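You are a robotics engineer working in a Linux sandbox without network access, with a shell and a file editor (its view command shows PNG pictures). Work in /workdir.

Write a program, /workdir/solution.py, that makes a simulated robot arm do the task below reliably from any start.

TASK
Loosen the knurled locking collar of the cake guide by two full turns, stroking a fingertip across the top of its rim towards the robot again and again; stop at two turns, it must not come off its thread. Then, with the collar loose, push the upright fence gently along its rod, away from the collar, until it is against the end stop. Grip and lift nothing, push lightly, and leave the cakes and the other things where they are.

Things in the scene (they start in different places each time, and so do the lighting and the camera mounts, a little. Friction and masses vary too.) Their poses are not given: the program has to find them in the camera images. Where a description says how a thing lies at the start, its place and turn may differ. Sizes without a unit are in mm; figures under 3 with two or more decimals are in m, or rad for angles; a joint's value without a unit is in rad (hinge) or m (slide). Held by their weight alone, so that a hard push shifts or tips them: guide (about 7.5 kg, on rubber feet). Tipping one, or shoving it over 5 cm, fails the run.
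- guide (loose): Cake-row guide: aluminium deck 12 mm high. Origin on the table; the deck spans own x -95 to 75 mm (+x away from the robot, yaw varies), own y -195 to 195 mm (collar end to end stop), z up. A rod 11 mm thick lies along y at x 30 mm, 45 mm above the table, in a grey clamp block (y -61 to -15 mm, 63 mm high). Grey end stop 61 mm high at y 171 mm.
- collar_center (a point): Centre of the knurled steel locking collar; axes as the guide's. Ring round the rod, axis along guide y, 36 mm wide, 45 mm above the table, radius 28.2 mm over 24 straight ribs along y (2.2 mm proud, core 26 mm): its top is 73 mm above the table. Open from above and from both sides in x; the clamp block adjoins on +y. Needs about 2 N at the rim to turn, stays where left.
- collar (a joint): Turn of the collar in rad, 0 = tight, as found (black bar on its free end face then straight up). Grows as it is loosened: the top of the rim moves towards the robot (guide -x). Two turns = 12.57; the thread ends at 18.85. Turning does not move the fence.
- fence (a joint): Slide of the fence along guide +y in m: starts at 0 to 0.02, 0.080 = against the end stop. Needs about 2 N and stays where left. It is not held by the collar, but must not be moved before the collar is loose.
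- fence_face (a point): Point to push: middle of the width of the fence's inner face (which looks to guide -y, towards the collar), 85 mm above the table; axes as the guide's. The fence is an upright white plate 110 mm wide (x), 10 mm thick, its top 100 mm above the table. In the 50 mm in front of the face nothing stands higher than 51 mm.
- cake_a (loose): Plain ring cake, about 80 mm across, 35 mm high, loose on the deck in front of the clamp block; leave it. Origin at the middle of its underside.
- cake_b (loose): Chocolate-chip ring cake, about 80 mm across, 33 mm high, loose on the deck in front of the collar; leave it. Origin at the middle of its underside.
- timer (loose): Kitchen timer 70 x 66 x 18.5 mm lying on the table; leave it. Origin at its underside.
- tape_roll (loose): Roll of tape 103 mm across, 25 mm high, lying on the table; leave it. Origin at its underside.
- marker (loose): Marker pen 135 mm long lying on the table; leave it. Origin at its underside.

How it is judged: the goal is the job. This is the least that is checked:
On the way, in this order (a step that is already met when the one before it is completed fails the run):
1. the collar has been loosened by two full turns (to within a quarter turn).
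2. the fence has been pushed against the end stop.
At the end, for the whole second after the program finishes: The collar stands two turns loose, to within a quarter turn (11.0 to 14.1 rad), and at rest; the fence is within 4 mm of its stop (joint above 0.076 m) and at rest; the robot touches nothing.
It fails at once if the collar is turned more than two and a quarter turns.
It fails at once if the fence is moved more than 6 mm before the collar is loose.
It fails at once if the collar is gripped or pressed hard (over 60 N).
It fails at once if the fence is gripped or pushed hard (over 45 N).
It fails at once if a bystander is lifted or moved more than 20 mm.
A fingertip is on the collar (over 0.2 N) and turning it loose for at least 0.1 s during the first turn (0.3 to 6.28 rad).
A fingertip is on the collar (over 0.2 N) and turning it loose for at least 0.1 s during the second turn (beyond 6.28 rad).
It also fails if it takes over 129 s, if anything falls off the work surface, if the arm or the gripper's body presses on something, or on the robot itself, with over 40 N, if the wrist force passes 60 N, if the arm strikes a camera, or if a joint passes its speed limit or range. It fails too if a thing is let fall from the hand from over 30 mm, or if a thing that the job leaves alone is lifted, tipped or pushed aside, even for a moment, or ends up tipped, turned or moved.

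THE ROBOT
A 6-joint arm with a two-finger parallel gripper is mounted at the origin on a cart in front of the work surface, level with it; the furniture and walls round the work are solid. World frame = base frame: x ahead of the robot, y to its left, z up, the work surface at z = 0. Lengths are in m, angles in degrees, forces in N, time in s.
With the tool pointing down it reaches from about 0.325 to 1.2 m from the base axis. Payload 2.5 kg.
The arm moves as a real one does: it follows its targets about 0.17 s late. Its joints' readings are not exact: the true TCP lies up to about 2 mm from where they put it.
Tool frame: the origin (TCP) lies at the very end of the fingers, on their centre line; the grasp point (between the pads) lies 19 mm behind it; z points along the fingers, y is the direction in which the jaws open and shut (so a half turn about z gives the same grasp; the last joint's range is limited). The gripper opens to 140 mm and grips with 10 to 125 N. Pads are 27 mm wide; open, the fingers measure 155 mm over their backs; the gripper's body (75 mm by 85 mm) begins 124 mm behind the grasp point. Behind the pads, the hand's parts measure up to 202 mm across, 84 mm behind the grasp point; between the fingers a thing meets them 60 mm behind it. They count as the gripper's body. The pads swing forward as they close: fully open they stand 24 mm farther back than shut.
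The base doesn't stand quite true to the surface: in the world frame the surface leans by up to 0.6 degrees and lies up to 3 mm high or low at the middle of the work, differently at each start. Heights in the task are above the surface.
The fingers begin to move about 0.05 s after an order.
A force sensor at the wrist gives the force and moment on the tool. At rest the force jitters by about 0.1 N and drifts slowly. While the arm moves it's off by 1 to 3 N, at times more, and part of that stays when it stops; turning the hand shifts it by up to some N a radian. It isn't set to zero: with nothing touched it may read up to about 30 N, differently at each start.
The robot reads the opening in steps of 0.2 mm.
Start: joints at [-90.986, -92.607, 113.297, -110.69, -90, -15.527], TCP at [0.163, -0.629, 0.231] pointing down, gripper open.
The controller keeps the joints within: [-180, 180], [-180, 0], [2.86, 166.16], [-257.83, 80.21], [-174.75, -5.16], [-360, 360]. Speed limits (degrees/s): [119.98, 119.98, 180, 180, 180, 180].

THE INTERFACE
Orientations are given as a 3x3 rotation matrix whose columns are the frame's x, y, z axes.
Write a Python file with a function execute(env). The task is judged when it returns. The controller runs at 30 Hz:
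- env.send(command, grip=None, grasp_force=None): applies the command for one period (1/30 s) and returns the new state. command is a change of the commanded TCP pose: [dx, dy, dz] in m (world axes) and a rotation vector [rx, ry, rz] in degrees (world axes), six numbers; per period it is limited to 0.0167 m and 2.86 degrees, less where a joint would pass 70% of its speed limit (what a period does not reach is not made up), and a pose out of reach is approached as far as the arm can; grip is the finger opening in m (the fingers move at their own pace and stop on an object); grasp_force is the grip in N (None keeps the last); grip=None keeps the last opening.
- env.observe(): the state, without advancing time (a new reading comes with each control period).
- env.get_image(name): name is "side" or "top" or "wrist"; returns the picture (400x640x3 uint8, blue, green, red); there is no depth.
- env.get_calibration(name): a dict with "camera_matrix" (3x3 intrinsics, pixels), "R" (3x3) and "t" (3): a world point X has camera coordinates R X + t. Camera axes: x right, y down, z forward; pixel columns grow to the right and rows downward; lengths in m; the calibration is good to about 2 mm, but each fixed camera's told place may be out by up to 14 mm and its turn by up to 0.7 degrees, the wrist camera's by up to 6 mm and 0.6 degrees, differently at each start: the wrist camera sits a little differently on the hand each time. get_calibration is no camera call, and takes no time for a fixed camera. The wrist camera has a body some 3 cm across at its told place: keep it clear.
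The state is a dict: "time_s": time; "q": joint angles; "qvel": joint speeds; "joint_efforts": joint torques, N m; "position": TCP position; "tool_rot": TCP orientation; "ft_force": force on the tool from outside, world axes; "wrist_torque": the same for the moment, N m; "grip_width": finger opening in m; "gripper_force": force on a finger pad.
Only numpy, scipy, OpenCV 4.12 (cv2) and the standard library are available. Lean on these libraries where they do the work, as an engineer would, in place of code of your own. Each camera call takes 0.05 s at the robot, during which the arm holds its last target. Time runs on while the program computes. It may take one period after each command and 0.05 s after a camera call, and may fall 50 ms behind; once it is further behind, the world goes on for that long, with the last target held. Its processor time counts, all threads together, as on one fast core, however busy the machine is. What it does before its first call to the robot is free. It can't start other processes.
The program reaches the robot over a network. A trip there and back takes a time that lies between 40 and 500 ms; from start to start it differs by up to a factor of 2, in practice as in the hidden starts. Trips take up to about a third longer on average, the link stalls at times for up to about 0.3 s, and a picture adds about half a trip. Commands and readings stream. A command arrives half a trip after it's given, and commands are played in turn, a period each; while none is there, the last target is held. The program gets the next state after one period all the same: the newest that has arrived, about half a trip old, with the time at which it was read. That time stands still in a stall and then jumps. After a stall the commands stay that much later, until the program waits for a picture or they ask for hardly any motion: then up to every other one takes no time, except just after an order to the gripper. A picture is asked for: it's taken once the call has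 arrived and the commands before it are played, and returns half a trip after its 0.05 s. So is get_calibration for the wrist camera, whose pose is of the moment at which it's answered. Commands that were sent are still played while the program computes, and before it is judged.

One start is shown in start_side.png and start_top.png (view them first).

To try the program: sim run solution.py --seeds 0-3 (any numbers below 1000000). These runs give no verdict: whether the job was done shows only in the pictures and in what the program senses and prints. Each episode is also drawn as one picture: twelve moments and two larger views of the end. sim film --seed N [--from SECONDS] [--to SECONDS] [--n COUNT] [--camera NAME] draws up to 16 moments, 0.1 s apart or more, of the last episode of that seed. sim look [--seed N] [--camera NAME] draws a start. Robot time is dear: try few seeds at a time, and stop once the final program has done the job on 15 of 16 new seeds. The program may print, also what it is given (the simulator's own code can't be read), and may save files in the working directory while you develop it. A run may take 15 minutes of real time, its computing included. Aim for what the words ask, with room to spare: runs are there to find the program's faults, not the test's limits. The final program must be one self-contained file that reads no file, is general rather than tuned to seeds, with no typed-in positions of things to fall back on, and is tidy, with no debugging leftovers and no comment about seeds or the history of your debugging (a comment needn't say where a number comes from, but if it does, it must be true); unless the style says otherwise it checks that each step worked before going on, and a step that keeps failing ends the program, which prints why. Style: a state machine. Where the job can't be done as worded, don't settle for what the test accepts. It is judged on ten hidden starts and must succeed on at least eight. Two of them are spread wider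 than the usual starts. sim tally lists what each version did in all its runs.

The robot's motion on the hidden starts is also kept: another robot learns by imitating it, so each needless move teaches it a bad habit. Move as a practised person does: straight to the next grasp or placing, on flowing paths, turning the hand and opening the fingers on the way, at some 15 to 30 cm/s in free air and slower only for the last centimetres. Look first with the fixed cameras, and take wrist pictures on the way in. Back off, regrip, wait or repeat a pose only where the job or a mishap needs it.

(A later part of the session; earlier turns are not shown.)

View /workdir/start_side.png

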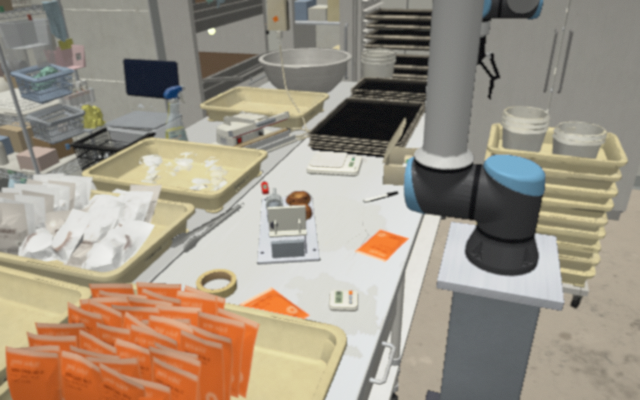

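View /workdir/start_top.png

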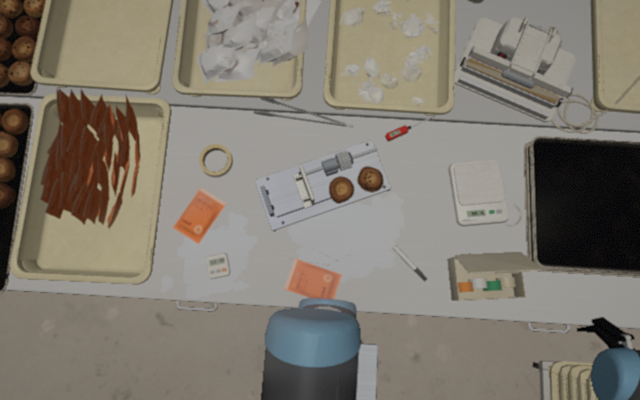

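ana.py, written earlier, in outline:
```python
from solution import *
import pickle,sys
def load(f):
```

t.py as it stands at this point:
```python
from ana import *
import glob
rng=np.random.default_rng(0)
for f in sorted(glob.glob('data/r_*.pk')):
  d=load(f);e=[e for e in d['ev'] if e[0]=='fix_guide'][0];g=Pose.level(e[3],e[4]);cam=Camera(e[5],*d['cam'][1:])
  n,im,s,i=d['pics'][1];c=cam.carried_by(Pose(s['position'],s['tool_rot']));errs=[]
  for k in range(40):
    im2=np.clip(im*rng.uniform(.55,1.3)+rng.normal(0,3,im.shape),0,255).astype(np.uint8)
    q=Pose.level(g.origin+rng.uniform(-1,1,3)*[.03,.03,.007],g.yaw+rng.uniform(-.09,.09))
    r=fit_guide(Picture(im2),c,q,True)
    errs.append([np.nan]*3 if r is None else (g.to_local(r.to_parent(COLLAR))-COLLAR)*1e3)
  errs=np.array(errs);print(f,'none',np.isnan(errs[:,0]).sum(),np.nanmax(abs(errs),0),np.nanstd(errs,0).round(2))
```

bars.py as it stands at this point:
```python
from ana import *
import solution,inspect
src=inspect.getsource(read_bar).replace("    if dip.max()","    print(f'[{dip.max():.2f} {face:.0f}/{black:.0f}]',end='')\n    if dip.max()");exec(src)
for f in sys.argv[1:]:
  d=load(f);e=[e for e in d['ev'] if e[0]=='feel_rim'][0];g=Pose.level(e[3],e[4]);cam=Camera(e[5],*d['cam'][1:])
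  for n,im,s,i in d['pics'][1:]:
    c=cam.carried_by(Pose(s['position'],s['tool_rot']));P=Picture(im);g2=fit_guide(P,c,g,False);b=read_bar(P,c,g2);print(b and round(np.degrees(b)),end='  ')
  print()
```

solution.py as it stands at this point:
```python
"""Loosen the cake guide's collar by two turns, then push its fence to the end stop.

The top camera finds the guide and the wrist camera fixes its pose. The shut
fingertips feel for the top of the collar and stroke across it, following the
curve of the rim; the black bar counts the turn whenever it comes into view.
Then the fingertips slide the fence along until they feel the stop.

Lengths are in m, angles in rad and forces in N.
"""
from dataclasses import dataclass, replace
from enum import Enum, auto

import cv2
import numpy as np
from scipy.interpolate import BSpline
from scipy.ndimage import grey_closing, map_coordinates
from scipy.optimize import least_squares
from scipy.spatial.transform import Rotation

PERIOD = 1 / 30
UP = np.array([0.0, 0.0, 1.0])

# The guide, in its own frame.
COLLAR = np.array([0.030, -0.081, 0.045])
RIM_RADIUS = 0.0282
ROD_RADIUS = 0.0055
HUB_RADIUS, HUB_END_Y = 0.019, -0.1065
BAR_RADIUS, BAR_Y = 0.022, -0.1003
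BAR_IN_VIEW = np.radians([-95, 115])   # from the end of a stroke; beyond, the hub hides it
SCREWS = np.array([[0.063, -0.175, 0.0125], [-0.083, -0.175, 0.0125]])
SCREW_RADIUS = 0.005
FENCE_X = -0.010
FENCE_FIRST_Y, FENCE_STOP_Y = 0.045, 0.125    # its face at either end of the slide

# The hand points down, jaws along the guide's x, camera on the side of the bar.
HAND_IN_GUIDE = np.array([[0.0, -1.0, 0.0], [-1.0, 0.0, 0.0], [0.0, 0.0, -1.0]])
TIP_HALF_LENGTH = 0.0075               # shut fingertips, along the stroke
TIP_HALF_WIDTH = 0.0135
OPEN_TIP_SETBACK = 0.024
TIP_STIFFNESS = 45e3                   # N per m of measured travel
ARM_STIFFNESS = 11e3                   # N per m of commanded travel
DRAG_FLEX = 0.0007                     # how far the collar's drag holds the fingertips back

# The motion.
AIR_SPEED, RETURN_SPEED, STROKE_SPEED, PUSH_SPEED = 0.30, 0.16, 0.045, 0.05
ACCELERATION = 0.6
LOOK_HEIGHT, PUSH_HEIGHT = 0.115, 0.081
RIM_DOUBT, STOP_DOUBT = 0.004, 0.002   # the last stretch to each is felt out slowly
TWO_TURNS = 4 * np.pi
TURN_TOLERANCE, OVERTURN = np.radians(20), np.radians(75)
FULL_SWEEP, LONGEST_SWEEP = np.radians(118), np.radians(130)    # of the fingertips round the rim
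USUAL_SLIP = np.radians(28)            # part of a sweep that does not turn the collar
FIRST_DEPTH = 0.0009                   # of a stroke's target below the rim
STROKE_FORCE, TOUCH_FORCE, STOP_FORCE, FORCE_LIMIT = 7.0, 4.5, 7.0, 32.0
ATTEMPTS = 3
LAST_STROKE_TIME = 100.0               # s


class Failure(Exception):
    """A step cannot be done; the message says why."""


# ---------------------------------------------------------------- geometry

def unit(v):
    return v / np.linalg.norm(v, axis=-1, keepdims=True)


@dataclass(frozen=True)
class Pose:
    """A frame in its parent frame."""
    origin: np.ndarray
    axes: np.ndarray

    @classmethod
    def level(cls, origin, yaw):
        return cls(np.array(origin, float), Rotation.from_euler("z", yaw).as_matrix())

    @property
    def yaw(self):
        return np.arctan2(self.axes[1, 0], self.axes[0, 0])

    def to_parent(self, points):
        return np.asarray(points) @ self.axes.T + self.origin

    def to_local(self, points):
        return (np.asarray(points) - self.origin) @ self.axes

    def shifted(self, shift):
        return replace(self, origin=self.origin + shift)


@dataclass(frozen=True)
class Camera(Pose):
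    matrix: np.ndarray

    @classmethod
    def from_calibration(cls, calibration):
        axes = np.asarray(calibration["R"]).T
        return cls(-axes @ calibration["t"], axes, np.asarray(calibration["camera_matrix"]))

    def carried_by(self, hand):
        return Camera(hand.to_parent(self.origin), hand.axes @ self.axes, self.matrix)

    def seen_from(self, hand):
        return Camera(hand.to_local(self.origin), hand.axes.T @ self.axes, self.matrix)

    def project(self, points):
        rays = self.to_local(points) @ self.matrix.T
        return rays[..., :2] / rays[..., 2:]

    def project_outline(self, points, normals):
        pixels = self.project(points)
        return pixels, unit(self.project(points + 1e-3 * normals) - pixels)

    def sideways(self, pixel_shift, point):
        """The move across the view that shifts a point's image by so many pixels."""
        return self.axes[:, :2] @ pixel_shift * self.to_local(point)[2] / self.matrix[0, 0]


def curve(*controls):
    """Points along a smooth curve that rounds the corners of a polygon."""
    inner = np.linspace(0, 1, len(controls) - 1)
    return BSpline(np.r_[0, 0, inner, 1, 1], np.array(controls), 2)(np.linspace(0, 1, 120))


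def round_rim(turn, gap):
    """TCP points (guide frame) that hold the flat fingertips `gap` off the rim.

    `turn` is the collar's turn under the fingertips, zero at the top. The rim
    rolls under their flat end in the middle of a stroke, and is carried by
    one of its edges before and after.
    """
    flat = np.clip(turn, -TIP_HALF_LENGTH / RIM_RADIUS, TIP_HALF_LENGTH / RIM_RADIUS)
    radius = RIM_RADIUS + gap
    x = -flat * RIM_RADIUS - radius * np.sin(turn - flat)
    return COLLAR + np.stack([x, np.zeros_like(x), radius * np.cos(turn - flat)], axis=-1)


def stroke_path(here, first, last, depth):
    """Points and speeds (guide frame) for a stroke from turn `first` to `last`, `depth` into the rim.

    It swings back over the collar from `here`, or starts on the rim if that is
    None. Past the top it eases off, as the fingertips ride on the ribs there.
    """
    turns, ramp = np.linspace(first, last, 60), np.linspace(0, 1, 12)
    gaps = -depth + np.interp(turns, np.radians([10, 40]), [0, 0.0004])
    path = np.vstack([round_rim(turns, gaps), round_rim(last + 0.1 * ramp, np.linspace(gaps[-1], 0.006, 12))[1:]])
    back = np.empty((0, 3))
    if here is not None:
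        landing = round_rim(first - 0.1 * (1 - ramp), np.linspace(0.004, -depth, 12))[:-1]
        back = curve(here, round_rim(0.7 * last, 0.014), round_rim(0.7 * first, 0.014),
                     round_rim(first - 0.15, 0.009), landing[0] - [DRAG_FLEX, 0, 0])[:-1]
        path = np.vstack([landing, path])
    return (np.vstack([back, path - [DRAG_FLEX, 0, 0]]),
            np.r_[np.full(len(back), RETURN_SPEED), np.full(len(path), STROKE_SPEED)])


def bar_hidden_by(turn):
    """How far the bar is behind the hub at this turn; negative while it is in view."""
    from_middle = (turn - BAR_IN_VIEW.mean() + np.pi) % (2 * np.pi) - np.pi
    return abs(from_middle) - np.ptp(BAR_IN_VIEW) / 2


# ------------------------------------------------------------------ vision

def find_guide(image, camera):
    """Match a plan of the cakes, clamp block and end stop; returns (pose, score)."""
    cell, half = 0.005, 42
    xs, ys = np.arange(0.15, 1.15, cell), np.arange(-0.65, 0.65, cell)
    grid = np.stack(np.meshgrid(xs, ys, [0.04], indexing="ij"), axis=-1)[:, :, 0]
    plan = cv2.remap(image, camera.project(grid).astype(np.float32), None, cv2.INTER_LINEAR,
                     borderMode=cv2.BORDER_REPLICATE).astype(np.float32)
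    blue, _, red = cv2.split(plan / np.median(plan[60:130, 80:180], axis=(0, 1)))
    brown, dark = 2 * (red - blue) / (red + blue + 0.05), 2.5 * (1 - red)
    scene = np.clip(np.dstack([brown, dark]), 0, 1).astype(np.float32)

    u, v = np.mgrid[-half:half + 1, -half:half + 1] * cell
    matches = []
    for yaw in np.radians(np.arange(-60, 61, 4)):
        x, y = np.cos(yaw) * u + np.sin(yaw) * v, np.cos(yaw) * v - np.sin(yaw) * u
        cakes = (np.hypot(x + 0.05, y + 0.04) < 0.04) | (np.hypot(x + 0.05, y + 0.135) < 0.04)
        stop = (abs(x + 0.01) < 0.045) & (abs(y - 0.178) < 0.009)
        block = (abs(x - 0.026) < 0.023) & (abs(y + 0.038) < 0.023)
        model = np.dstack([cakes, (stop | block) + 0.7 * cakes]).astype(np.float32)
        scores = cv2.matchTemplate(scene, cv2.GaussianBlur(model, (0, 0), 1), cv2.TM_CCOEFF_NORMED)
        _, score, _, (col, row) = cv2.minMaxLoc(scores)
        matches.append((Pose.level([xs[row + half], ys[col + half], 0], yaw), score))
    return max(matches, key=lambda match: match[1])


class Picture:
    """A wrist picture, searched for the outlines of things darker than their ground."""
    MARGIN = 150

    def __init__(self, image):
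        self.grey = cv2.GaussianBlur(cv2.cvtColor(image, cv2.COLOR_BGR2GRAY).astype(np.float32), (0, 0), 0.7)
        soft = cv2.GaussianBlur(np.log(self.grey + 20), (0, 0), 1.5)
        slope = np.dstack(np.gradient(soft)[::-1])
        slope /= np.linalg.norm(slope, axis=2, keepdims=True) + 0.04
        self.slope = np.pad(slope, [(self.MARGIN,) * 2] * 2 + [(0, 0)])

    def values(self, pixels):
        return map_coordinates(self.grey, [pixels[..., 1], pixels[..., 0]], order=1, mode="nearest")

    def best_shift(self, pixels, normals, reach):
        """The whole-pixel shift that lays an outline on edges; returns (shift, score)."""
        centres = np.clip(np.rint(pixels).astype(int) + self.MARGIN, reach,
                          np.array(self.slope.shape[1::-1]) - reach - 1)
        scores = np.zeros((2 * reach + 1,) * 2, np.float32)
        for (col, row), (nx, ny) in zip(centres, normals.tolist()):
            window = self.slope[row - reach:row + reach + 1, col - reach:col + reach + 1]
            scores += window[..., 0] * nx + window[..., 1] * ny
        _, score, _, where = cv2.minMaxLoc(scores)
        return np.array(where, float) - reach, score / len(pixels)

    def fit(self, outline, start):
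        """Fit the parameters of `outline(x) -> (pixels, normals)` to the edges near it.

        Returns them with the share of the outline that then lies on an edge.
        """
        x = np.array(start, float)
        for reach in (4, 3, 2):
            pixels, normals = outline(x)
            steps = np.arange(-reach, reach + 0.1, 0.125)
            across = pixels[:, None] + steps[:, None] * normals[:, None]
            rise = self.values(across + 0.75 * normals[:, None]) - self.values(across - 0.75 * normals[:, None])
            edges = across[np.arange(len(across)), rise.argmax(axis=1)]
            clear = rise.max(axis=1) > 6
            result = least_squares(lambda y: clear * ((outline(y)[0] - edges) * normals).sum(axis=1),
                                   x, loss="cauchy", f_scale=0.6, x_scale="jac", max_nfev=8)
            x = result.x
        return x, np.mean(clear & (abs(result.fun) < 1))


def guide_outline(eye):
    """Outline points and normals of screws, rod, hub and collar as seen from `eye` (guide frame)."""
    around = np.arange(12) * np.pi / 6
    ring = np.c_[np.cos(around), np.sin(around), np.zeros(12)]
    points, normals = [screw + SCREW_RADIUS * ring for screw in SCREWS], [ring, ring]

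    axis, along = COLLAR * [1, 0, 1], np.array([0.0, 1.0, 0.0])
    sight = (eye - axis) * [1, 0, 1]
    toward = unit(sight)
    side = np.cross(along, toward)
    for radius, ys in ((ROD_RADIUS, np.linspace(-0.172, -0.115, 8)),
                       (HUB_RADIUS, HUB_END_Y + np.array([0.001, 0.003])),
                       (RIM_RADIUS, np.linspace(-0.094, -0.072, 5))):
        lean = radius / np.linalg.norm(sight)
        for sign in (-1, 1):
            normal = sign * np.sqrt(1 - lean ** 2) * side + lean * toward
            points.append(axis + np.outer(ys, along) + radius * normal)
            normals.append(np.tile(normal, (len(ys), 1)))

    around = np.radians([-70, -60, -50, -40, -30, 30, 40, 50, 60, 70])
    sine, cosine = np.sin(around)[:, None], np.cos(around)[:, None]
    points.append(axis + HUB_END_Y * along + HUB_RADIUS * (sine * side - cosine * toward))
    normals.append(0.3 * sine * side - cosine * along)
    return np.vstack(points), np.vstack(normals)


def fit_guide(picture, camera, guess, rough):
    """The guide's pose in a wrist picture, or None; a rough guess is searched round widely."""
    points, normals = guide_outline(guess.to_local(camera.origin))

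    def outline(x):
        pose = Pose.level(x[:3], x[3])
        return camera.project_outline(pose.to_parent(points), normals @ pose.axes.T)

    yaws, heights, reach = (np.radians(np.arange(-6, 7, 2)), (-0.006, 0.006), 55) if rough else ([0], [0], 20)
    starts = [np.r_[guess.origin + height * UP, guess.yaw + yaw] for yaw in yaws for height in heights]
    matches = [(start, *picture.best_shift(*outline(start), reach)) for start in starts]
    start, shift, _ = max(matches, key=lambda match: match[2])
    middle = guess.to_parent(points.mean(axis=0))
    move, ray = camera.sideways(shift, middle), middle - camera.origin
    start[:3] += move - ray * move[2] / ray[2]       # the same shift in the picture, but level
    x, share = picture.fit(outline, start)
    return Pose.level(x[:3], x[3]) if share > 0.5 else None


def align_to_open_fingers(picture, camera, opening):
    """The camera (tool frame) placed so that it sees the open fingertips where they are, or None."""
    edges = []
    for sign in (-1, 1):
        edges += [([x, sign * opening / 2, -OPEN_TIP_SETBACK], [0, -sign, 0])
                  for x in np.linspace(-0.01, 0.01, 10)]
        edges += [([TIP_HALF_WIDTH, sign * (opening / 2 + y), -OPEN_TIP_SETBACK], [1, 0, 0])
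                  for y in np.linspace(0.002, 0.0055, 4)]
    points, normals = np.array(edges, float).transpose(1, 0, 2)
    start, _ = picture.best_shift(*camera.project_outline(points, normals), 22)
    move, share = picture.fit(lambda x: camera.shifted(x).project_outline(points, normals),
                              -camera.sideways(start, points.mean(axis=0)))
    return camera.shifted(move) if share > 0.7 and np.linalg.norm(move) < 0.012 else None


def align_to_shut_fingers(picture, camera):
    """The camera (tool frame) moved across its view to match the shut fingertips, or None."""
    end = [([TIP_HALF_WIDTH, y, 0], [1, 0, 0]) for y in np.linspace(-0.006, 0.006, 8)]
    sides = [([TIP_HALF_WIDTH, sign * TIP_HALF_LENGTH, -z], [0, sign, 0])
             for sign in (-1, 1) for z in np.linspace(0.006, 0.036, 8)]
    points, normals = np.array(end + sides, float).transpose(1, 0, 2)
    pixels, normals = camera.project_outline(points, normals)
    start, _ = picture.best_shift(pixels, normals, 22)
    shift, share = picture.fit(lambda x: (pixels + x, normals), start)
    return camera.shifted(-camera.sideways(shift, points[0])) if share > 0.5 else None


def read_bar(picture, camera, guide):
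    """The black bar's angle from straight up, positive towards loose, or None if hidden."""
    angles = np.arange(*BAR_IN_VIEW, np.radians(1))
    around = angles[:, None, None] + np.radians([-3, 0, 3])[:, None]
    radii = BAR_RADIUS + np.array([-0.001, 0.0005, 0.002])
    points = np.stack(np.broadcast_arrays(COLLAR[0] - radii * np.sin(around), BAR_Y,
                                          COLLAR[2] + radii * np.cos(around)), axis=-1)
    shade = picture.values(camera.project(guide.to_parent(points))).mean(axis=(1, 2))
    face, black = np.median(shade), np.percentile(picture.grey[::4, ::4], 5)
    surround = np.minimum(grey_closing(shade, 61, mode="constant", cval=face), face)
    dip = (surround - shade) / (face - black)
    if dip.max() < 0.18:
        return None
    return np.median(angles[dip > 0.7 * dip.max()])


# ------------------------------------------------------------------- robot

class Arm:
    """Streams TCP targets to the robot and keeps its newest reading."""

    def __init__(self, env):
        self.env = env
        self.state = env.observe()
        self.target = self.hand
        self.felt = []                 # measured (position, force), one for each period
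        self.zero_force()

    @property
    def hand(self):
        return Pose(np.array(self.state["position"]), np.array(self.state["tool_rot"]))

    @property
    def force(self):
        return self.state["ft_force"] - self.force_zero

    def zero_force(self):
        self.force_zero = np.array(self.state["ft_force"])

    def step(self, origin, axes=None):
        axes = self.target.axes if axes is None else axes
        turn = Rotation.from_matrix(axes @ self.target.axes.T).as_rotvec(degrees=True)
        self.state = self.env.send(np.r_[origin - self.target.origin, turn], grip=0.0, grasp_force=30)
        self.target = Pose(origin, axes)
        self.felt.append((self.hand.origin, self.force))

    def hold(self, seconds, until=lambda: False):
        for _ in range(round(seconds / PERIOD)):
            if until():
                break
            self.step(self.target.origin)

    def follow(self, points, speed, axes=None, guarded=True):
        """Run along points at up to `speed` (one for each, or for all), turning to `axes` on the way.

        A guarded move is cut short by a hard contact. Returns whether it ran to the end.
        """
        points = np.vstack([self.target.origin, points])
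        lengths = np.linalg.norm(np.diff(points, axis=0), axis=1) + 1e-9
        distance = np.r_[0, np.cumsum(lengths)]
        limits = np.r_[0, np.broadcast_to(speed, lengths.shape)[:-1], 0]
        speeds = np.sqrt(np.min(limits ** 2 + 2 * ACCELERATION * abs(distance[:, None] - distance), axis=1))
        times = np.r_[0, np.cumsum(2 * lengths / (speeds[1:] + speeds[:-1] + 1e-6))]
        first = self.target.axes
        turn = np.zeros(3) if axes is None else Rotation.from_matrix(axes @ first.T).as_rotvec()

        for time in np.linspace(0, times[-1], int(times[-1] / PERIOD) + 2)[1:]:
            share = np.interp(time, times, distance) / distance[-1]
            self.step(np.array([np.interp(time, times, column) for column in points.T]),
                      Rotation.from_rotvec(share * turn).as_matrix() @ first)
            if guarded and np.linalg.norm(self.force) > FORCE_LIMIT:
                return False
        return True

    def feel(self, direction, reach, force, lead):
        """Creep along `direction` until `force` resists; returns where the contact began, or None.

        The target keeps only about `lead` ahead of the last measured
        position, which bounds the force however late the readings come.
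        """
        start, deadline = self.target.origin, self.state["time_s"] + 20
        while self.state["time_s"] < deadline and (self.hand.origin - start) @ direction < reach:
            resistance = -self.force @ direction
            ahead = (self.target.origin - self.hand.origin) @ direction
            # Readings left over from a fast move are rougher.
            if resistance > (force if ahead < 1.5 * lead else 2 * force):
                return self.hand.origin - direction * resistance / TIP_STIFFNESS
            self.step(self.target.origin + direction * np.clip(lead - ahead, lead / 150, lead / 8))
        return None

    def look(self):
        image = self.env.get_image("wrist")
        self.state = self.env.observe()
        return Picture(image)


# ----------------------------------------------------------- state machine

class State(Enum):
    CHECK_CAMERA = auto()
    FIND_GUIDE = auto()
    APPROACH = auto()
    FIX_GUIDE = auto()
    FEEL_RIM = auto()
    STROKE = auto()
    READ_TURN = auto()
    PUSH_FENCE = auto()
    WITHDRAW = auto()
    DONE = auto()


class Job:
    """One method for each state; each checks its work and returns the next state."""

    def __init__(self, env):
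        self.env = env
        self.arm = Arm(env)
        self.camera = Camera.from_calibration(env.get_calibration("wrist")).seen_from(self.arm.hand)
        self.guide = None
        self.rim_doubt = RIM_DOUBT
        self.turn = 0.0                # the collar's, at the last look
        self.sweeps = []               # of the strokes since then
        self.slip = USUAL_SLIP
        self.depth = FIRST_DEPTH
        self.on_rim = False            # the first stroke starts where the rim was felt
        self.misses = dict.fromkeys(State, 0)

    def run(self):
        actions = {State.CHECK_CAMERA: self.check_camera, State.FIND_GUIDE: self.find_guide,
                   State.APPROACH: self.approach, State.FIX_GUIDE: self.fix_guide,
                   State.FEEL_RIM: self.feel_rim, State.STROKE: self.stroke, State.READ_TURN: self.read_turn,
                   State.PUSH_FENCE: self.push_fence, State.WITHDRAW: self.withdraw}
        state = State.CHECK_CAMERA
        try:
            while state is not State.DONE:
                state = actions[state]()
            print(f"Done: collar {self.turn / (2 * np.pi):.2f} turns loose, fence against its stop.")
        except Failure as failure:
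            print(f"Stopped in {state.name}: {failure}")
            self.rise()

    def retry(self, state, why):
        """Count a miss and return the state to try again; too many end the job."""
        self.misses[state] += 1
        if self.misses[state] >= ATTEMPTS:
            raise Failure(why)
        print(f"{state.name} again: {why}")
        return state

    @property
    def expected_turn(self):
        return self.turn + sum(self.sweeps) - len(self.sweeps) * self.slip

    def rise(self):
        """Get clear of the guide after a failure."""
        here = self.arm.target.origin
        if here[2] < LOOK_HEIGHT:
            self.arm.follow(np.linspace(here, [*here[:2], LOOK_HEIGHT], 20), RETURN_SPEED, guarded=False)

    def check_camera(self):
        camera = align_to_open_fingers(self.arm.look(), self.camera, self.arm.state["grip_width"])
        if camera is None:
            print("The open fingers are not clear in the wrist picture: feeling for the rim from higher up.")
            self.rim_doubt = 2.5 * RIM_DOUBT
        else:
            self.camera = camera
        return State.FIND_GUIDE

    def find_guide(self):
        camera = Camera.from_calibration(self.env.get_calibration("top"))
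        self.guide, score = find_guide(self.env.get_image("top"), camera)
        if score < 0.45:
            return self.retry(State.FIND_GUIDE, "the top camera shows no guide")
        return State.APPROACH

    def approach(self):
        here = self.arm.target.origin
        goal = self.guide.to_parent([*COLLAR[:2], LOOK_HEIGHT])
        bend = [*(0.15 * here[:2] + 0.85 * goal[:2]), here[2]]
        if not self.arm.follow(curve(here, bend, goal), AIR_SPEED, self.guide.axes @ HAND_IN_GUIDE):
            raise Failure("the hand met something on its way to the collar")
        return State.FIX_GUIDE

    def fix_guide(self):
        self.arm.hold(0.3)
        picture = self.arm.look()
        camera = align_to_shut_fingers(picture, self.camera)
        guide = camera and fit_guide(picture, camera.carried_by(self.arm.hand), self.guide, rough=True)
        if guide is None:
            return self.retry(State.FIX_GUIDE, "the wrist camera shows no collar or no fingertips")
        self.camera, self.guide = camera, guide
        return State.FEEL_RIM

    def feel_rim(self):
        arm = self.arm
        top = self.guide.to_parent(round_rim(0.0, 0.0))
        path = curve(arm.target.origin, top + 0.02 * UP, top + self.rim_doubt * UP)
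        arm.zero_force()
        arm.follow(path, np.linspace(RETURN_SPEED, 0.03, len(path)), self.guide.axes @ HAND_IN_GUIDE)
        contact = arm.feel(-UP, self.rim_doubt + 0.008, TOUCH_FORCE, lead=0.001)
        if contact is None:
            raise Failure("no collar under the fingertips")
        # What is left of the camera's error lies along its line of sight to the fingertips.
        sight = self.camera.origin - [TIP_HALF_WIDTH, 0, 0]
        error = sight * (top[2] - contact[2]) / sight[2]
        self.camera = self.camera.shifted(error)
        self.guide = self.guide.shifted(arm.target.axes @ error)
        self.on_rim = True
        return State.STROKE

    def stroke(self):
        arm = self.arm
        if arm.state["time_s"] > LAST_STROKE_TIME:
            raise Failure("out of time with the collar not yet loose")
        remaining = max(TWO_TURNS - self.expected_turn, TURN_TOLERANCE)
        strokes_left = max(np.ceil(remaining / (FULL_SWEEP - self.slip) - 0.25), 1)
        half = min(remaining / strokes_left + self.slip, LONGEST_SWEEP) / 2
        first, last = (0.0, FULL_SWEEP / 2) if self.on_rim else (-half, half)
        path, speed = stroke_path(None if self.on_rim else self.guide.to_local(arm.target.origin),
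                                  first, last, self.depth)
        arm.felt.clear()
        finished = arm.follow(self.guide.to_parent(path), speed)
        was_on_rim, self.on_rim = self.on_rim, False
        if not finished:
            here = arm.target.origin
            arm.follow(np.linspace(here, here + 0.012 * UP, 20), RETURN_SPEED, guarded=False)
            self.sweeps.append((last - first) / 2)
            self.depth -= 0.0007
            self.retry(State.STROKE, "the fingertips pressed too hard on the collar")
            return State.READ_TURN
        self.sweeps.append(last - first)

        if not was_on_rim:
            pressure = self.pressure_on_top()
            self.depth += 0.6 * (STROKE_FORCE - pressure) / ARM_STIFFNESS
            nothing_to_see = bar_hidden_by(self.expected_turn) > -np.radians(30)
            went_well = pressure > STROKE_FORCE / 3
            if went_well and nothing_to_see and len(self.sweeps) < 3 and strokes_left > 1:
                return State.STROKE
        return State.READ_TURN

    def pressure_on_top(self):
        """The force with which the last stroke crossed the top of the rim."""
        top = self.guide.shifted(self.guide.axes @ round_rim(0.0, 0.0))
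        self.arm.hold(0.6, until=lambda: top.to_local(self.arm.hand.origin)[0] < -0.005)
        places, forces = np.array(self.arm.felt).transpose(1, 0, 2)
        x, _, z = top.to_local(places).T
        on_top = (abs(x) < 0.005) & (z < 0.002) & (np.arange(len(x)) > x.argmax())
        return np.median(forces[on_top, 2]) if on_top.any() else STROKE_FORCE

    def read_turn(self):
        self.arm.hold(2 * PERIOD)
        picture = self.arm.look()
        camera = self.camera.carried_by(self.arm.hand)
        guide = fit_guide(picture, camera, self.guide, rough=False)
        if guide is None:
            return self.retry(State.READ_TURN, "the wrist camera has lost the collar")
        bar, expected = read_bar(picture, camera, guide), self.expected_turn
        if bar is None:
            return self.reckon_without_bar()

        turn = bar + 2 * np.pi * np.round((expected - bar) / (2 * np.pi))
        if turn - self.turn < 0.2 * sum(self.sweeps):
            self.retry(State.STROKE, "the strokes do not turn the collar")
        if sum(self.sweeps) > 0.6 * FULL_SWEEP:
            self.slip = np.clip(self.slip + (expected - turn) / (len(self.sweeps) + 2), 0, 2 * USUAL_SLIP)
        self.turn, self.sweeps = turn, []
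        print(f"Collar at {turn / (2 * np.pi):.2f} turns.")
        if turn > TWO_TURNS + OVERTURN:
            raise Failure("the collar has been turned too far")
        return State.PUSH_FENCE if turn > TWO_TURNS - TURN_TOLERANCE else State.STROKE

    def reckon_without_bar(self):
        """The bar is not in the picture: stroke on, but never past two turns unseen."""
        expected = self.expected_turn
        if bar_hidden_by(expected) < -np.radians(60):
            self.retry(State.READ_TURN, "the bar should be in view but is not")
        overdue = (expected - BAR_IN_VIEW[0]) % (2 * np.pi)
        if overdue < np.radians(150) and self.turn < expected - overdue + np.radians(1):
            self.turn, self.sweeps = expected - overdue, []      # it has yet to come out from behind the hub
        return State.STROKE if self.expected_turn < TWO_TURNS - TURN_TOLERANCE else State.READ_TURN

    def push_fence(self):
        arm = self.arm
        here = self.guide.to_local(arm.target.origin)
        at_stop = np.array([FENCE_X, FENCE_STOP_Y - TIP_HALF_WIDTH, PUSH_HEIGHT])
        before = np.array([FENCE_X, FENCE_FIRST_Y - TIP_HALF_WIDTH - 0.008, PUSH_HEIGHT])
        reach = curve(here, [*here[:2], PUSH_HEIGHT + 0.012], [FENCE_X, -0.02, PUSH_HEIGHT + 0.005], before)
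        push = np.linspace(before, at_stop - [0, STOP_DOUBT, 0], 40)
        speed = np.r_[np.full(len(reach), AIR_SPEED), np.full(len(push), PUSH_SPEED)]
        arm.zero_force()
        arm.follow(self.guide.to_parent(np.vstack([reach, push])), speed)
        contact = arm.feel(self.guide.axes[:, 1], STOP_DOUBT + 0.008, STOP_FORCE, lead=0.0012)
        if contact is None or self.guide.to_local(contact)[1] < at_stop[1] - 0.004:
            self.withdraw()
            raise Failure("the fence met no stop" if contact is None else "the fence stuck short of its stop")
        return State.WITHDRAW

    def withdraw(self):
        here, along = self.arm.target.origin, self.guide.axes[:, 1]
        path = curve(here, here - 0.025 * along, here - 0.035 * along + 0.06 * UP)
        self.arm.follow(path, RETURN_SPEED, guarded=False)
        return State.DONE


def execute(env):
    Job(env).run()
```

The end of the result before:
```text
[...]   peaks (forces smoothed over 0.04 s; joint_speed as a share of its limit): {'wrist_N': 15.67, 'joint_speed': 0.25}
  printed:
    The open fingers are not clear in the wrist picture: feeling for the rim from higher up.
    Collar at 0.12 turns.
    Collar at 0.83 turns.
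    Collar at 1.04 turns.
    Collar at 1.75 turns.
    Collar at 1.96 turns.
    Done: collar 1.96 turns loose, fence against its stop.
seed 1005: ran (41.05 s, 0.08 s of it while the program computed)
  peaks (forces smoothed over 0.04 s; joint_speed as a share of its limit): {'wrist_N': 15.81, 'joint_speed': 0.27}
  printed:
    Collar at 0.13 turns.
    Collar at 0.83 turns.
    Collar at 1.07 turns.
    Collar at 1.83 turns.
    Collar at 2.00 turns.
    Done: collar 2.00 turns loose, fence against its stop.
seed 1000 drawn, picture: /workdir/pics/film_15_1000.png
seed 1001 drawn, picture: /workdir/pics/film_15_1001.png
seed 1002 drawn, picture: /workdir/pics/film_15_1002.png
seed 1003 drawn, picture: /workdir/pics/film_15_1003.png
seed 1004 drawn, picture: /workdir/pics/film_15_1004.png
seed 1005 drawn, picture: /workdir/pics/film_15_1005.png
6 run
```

```bash
cd /workdir; for s in $(seq 1000 1005) $(seq 24 47); do f=$(sim look --seed $s --camera wrist | awk '{print $2}'); cp $f data/w_$s.png; done
cat > t.py <<'E'
from ana import *
import inspect
d=load('data/r_18673374.pk');cam=Camera(*d['cam'])
src=inspect.getsource(align_to_open_fingers).replace("    return camera.shifted(move) if","    return move,share,camera.shifted(move).project(points)\n    return camera.shifted(move) if");exec(src)
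out=[]
for s in [*range(1000,1006),*range(24,48)]:
    im=cv2.imread(f'data/w_{s}.png');m,sh,px=align_to_open_fingers(Picture(im),cam,.14);print(s,m*1e3,round(sh,2))
    if s>999:
      row=[]
      for x0 in(145,420):
        z=cv2.resize(im[215:295,x0:x0+55],None,fx=6,fy=6,interpolation=cv2.INTER_CUBIC)
        for p in px: cv2.circle(z,tuple(np.round((p-[x0,215]+.5)*6-.5).astype(int)),2,(0,0,255),-1)
        row.append(z)
      out.append(np.vstack(row))
cv2.imwrite('m.png',np.hstack(out))
for f in ('18364302','18365523','18366192','18602561','18639809','18673374'):
  d=load(f'data/r_{f}.pk');e=[e for e in d['ev'] if e[0]=='feel_rim'][0];cam=Camera(*d['cam']);m,sh,_=align_to_open_fingers(Picture(d['open']),cam,.14);print(f,(m-(e[5]-cam.origin))*1e3,sh,cam.matrix[0,0])
E
python3 t.py; sim film --seed 1004 --camera wrist --from 10 --to 41 --n 16
```

View /workdir/m.png

```text
1000 [ 1.9 -0.7 -1.7] 0.68
1001 [ 5. -3.  0.] 0.86
1002 [ 3.3 -0.3  2.1] 0.75
1003 [ 6.1 -0.1 -2.2] 0.64
1004 [ 6.3 -1.5  0.3] 0.61
1005 [-1.7 -1.   0.3] 0.79
24 [-3.4  5.7 -1. ] 0.89
25 [4.3 5.1 1.3] 0.86
26 [6.4 2.4 2.2] 0.93
27 [ 1.1 -3.4 -1.6] 0.96
28 [-1.7  3.2 -1.6] 1.0
29 [ 6.3 -0.3  1.2] 0.61
30 [ 4.4  1.1 -2.1] 0.89
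31 [-0.9 -4.2  1.1] 0.79
32 [2.7 1.  0.3] 0.61
33 [-4.2  0.9 -0.1] 1.0
34 [5.3 2.6 1.1] 1.0
35 [ 5.7 -0.1 -3.6] 0.75
36 [ 0.5 -1.4 -2.5] 0.96
37 [ 2.8  1.9 -3.5] 0.96
38 [ 4.8 -0.3  2. ] 0.89
39 [-0.5 -1.7  0.8] 1.0
40 [ 3.   5.1 -3.6] 0.82
41 [ 0.3 -0.7  1.1] 0.75
42 [2.1 3.1 0.9] 0.86
43 [-3.   0.6  1.8] 1.0
44 [3.2 4.6 4.2] 1.0
45 [ 4.8  0.7 -1.3] 0.96
46 [-1.3  0.7 -1.7] 0.57
47 [-0.7  0.9 -3.3] 1.0
18364302 [-0.1  0.4  0.6] 0.9285714285714286 384.20835849692634
18365523 [-0.9  0.2  2.2] 1.0 384.20835849692634
18366192 [-0.7  0.1  0.7] 0.75 384.20835849692634
18602561 [ 0.3  0.2 -1.3] 0.9642857142857143 384.20835849692634
18639809 [-0.8  0.4  0.8] 0.8214285714285714 384.20835849692634
18673374 [-0.4  0.1 -0.2] 0.9642857142857143 384.20835849692634
picture: /workdir/pics/part_0_1004.png
```

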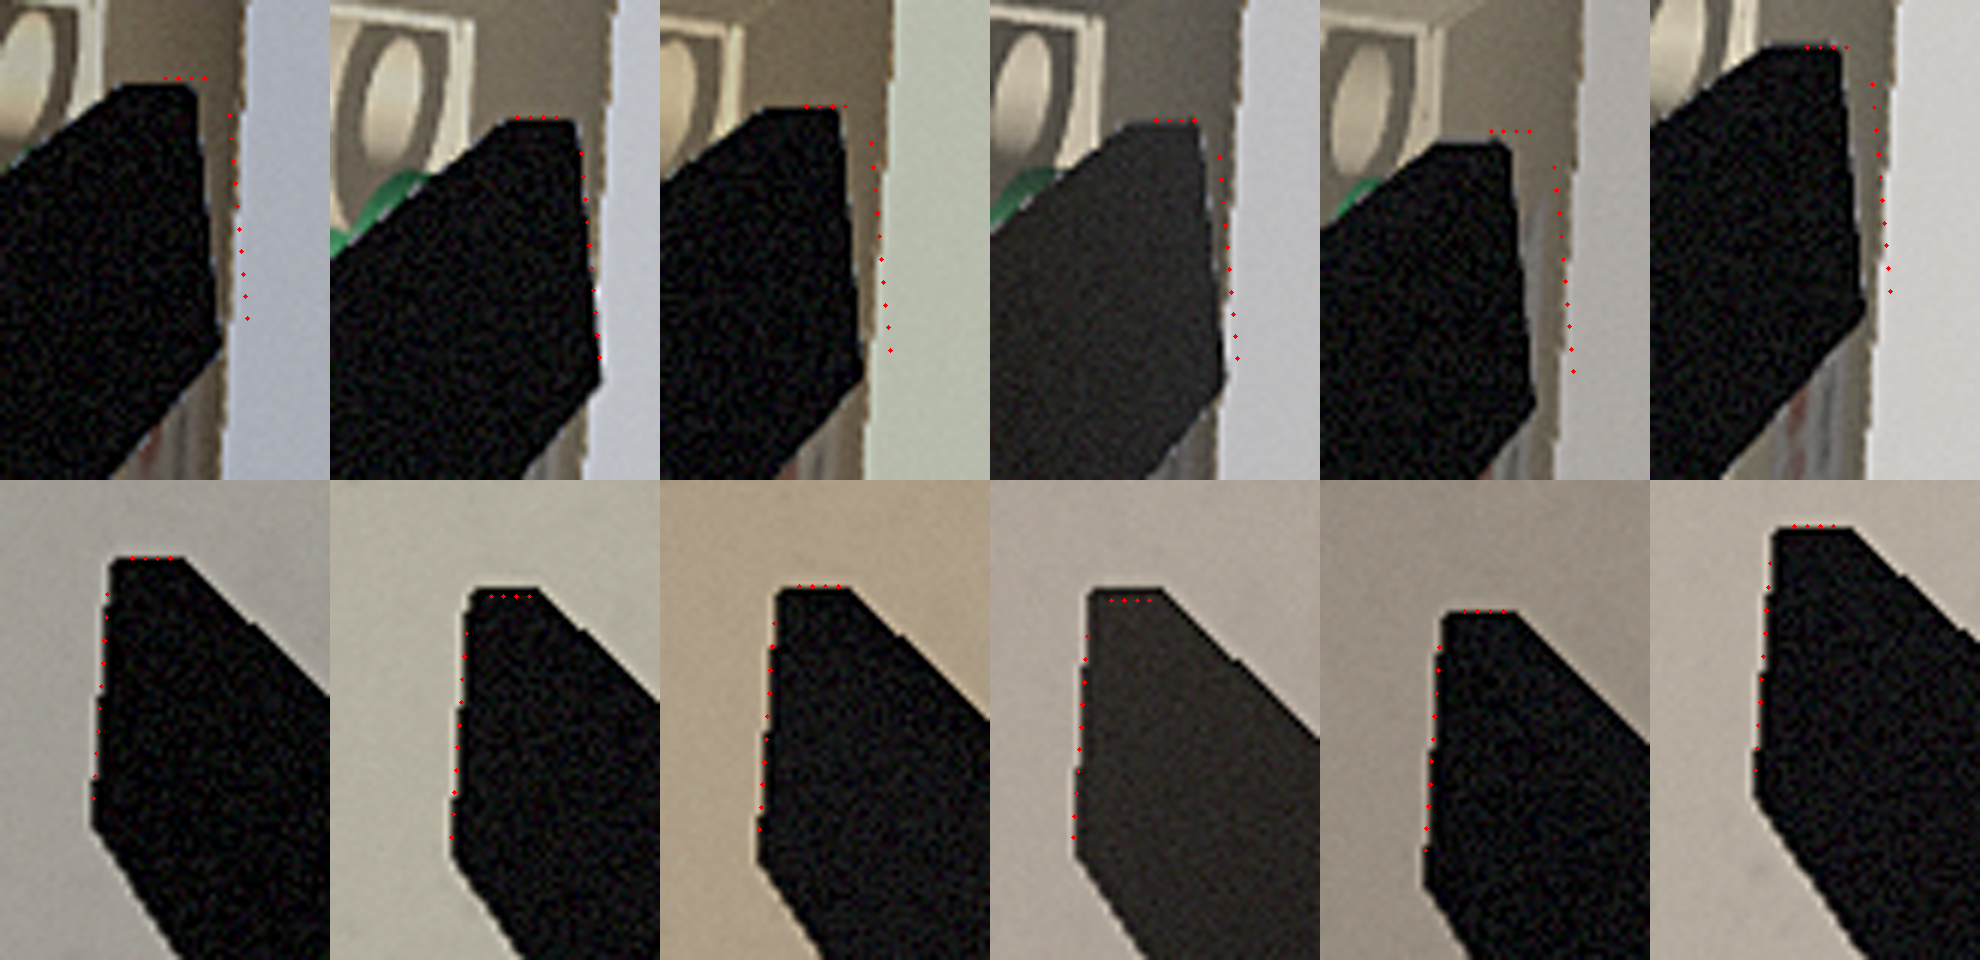

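```bash
cd /workdir; cat > ed.py <<'E'
s=open('solution.py').read()
def rep(a,b):
    global s
    assert s.count(a)==1,a
    s=s.replace(a,b)
rep('''    def __init__(self, image):
        self.grey = cv2.GaussianBlur(cv2.cvtColor(image, cv2.COLOR_BGR2GRAY).astype(np.float32), (0, 0), 0.7)
''','''    def __init__(self, image, contrast=255):
        """Whatever is more than `contrast` lighter than the black fingers counts as plain ground."""
        grey = cv2.cvtColor(image, cv2.COLOR_BGR2GRAY).astype(np.float32)
        self.black = float(np.percentile(cv2.blur(grey, (3, 3))[::4, ::4], 5))
        self.grey = cv2.GaussianBlur(np.minimum(grey, self.black + contrast), (0, 0), 0.7)
''')
rep("face, black = np.median(shade), np.percentile(picture.grey[::4, ::4], 5)","face = np.median(shade)")
rep("(face - black)","(face - picture.black)")
rep('''    start, _ = picture.best_shift(*camera.project_outline(points, normals), 22)
    move, share = picture.fit(lambda x: camera.shifted(x).project_outline(points, normals),
                              -camera.sideways(start, points.mean(axis=0)))
''','''
    def outline(move):
        return camera.shifted(move).project_outline(points, normals)

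    starts = np.outer(np.linspace(-0.0075, 0.0075, 7), camera.axes[:, 2])
    matches = [(start, *picture.best_shift(*outline(start), 22)) for start in starts]
    start, shift, _ = max(matches, key=lambda match: match[2])
    move, share = picture.fit(outline, start - camera.sideways(shift, points.mean(axis=0)))
''')
rep("    def look(self):","    def look(self, contrast=255):");rep("return Picture(image)","return Picture(image, contrast)")
rep("        camera = align_to_open_fingers(self.arm.look(), self.camera,","        camera = align_to_open_fingers(self.arm.look(contrast=50), self.camera,")
open('solution.py','w').write(s)
E
python3 ed.py; sed -i "s/Picture(im)/Picture(im,50)/;s/Picture(d\['open'\])/Picture(d['open'],50)/" t.py; python3 t.py
```

View /workdir/m.png

View /workdir/pics/part_0_1004.png

```text
1000 [0.6 0.4 2.6] 1.0
1001 [ 4.9 -3.1  0.4] 0.86
1002 [2.  0.7 6.2] 1.0
1003 [4.1 0.3 0.2] 0.86
1004 [5.2 0.  5.9] 0.86
1005 [-2.9 -0.   4.2] 1.0
24 [-3.5  5.4 -0.7] 0.89
25 [4.5 4.9 1.6] 0.86
26 [6.3 2.3 2.5] 1.0
27 [ 1.  -3.5 -1.2] 1.0
28 [-1.8  3.  -1.4] 1.0
29 [5.5 0.2 3.8] 0.86
30 [ 4.2  1.  -1.5] 1.0
31 [-1.1 -4.3  1.7] 0.86
32 [0.7 1.8 3.7] 0.86
33 [-4.3  0.8  0.2] 1.0
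34 [5.3 2.4 1.4] 1.0
35 [ 4.6 -0.1 -3. ] 0.86
36 [ 0.1 -1.5 -2.1] 0.71
37 [ 2.7  1.8 -3. ] 1.0
38 [ 4.6 -0.4  2.6] 1.0
39 [-0.6 -1.9  1.2] 1.0
40 [ 2.4  4.9 -3.3] 0.86
41 [-1.1  0.3  5.5] 1.0
42 [1.5 2.9 1.2] 0.86
43 [-3.1  0.4  2.2] 1.0
44 [3.  4.2 4.9] 1.0
45 [ 4.6  0.5 -0.9] 1.0
46 [-3.1  1.4  1.5] 0.86
47 [-0.7  0.7 -3.1] 1.0
18364302 [-0.3  0.2  1. ] 1.0 384.20835849692634
18365523 [-1.   0.   2.6] 1.0 384.20835849692634
18366192 [-0.9 -0.   1.3] 0.8571428571428571 384.20835849692634
18602561 [-0.1  0.1 -0.8] 0.7142857142857143 384.20835849692634
18639809 [-0.9  0.3  1.2] 0.8571428571428571 384.20835849692634
18673374 [-0.4 -0.1  0.1] 1.0 384.20835849692634
```

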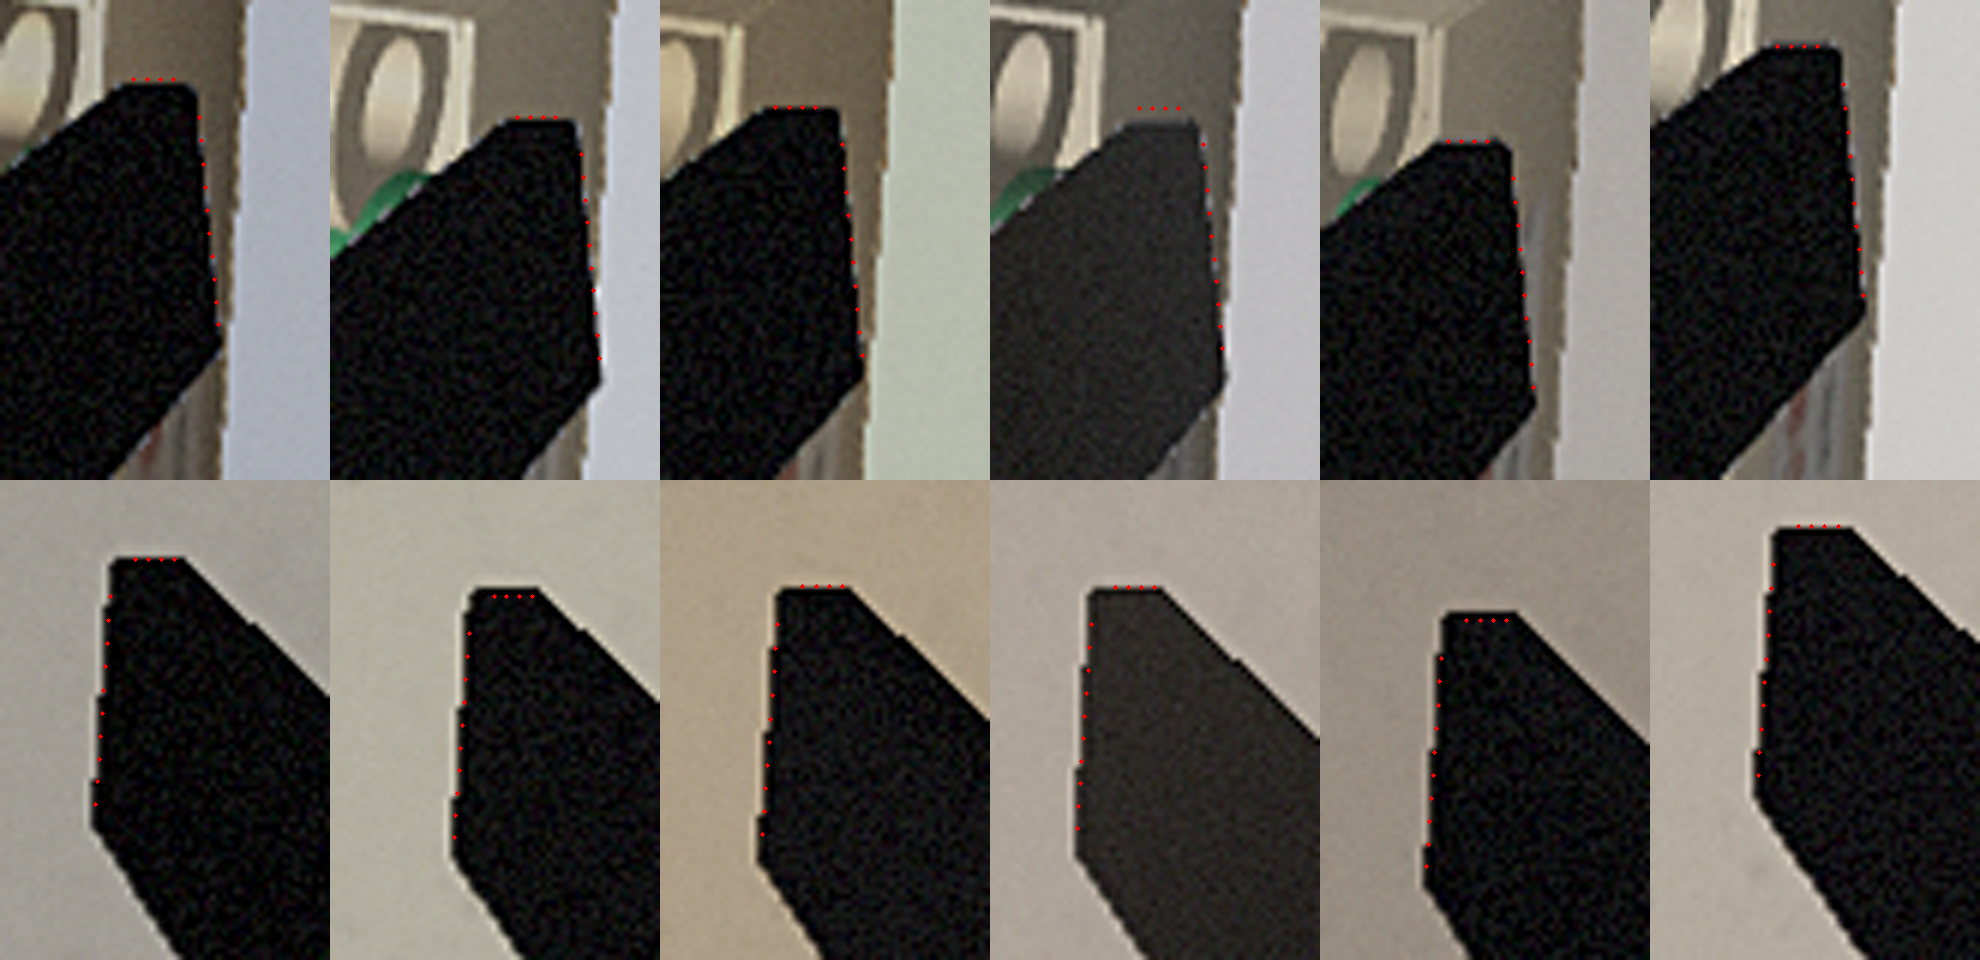

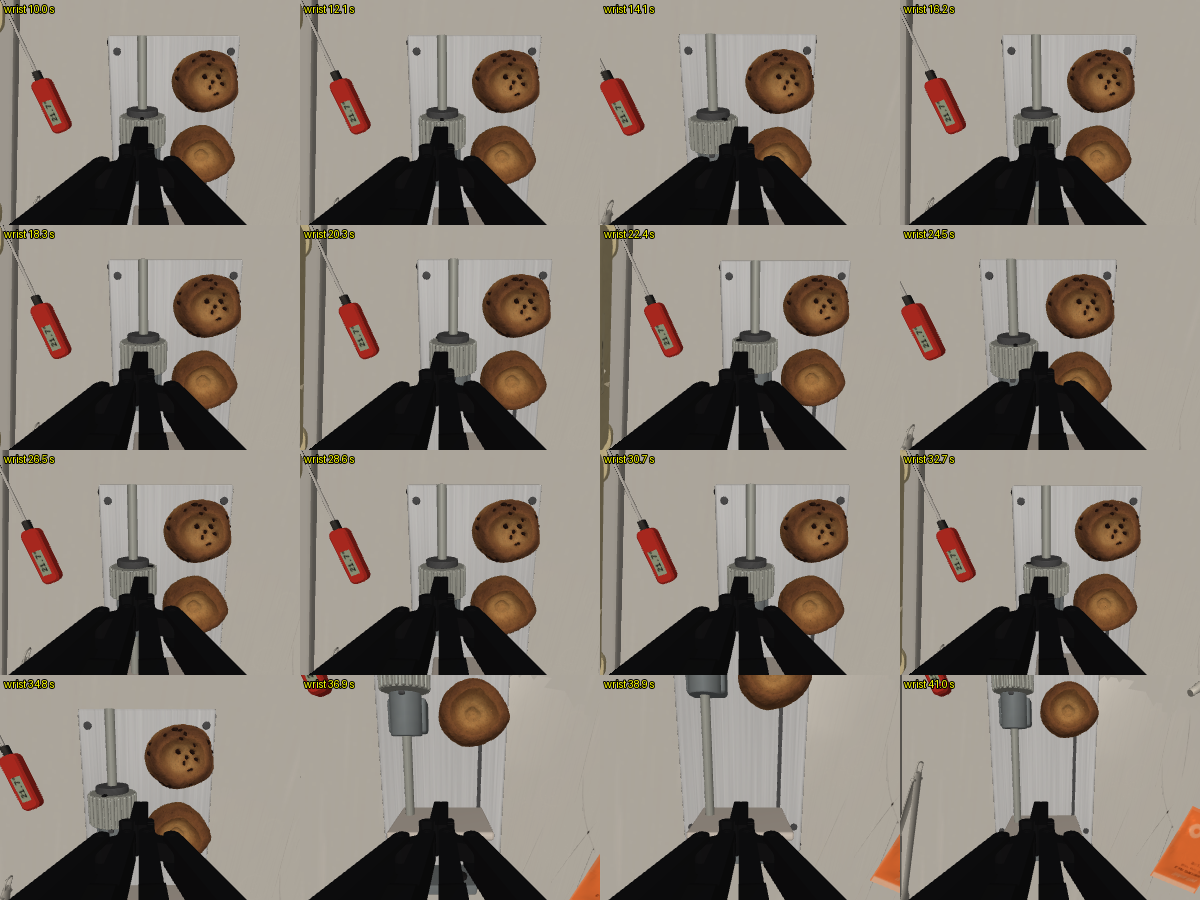

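```bash
cd /workdir; cat > ed.py <<'E'
s=open('solution.py').read()
def rep(a,b):
    global s
    assert s.count(a)==1,a
    s=s.replace(a,b)
i=s.index("    def outline(move):");j=s.index("\n\ndef align_to_shut")
s=s[:i]+'''    def placed(x):
        return replace(camera.shifted(x[:3]), axes=camera.axes @ Rotation.from_euler("z", x[3]).as_matrix())

    def outline(x):
        return placed(x).project_outline(points, normals)

    starts = [np.r_[depth * camera.axes[:, 2], 0] for depth in np.linspace(-0.0075, 0.0075, 7)]
    matches = [(start, *picture.best_shift(*outline(start), 22)) for start in starts]
    start, shift, _ = max(matches, key=lambda match: match[2])
    start[:3] -= camera.sideways(shift, points.mean(axis=0))
    x, share = picture.fit(outline, start)
    return placed(x) if share > 0.8 and np.linalg.norm(x[:3]) < 0.012 else None
'''+s[j:]
rep("RIM_DOUBT, STOP_DOUBT = 0.004,","RIM_DOUBT, STOP_DOUBT = 0.005,");rep("2.5 * RIM_DOUBT","2 * RIM_DOUBT")
rep('print(f"{state.name} again: {why}")','print(f"Miss in {state.name}: {why}")')
open('solution.py','w').write(s)
E
python3 ed.py; cat > t.py <<'E'
from ana import *
import inspect
src=inspect.getsource(align_to_open_fingers).replace("    return placed(x) if","    print(x[:3]*1e3,round(np.degrees(x[3]),2),round(share,2),end=' ')\n    return placed(x) if");exec(src)
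cam=Camera(*load('data/r_18673374.pk')['cam'])
for s in [*range(1000,1006),*range(24,48)]: print(align_to_open_fingers(Picture(cv2.imread(f'data/w_{s}.png'),50),cam,.14) is not None)
for f in ('18364302','18365523','18366192','18602561','18639809','18673374'):
  d=load(f'data/r_{f}.pk');c=align_to_open_fingers(Picture(d['open'],50),Camera(*d['cam']),.14)
  _,im,s,_=d['pics'][1];P=Picture(im);c=align_to_shut_fingers(P,c);E={e[0]:Pose.level(e[3],e[4]) for e in d['ev']}
  g=fit_guide(P,c.carried_by(Pose(s['position'],s['tool_rot'])),E['find_guide'],True);print('err',(E['feel_rim'].to_local(g.to_parent(COLLAR))-COLLAR)*1e3)
E
python3 t.py; python3 bars.py data/r_505207.pk data/r_18366192.pk
```

```text
[0.6 0.5 2.6] 0.19 1.0 True
[ 4.4 -2.9  0.4] 0.4 1.0 True
[2.  0.7 6.2] -0.03 1.0 True
[4.7 0.6 0.1] 0.61 1.0 True
[4.7 0.2 6. ] 0.39 1.0 True
[-2.9 -0.1  4.3] -0.02 1.0 True
[-3.3  5.6 -0.7] 0.33 1.0 True
[4.  5.  1.6] 0.39 1.0 True
[6.4 2.1 2.5] -0.22 1.0 True
[ 1.  -3.5 -1.2] -0.01 1.0 True
[-1.8  3.  -1.4] -0.01 1.0 True
[4.7 0.5 3.7] 0.6 1.0 True
[ 4.2  1.1 -1.5] 0.21 1.0 True
[-1.5 -4.5  1.6] -0.42 1.0 True
[1.2 1.6 3.7] -0.42 1.0 True
[-4.2  0.7  0.3] -0.22 1.0 True
[5.3 2.4 1.4] -0.0 1.0 True
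[ 5.   0.  -3.2] 0.42 1.0 True
[-0.2 -1.6 -2. ] -0.29 0.71 False
[ 2.7  1.7 -3. ] -0.04 1.0 True
[ 4.6 -0.5  2.6] -0.22 1.0 True
[-0.7 -1.8  1.2] 0.19 1.0 True
[ 2.7  5.1 -3.3] 0.4 1.0 True
[-1.1  0.3  5.5] -0.02 1.0 True
[1.8 3.  1.1] 0.4 1.0 True
[-3.1  0.3  2.1] -0.22 1.0 True
[3.  4.2 4.9] -0.02 1.0 True
[ 4.6  0.4 -0.8] -0.21 1.0 True
[-2.7  1.5  1.4] 0.4 1.0 True
[-0.7  0.7 -3.1] -0.01 1.0 True
[ 6.1 -0.8 -0. ] -0.23 1.0 err [-0.   0.3 -1.1]
[1.4 0.8 3.6] 0.18 1.0 err [ 0.2  0.7 -2.5]
[ 0.4  0.7 -3.5] 0.42 1.0 err [-0.   0.3 -1.2]
[-0.5 -1.8 -2.1] -0.55 0.71 
Traceback (most recent call last):
  File "/workdir/t.py", line 8, in <module>
    _,im,s,_=d['pics'][1];P=Picture(im);c=align_to_shut_fingers(P,c);E={e[0]:Pose.level(e[3],e[4]) for e in d['ev']}
                                          ~~~~~~~~~~~~~~~~~~~~~^^^^^
  File "/workdir/solution.py", line 314, in align_to_shut_fingers
    pixels, normals = camera.project_outline(points, normals)
                      ^^^^^^^^^^^^^^^^^^^^^^
AttributeError: 'NoneType' object has no attribute 'project_outline'
Traceback (most recent call last):
  File "/workdir/bars.py", line 7, in <module>
    c=cam.carried_by(Pose(s['position'],s['tool_rot']));P=Picture(im);g2=fit_guide(P,c,g,False);b=read_bar(P,c,g2);print(b and round(np.degrees(b)),end='  ')
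                                                                                                  ~~~~~~~~^^^^^^^^
  File "<string>", line 12, in read_bar
NameError: name 'black' is not defined
```

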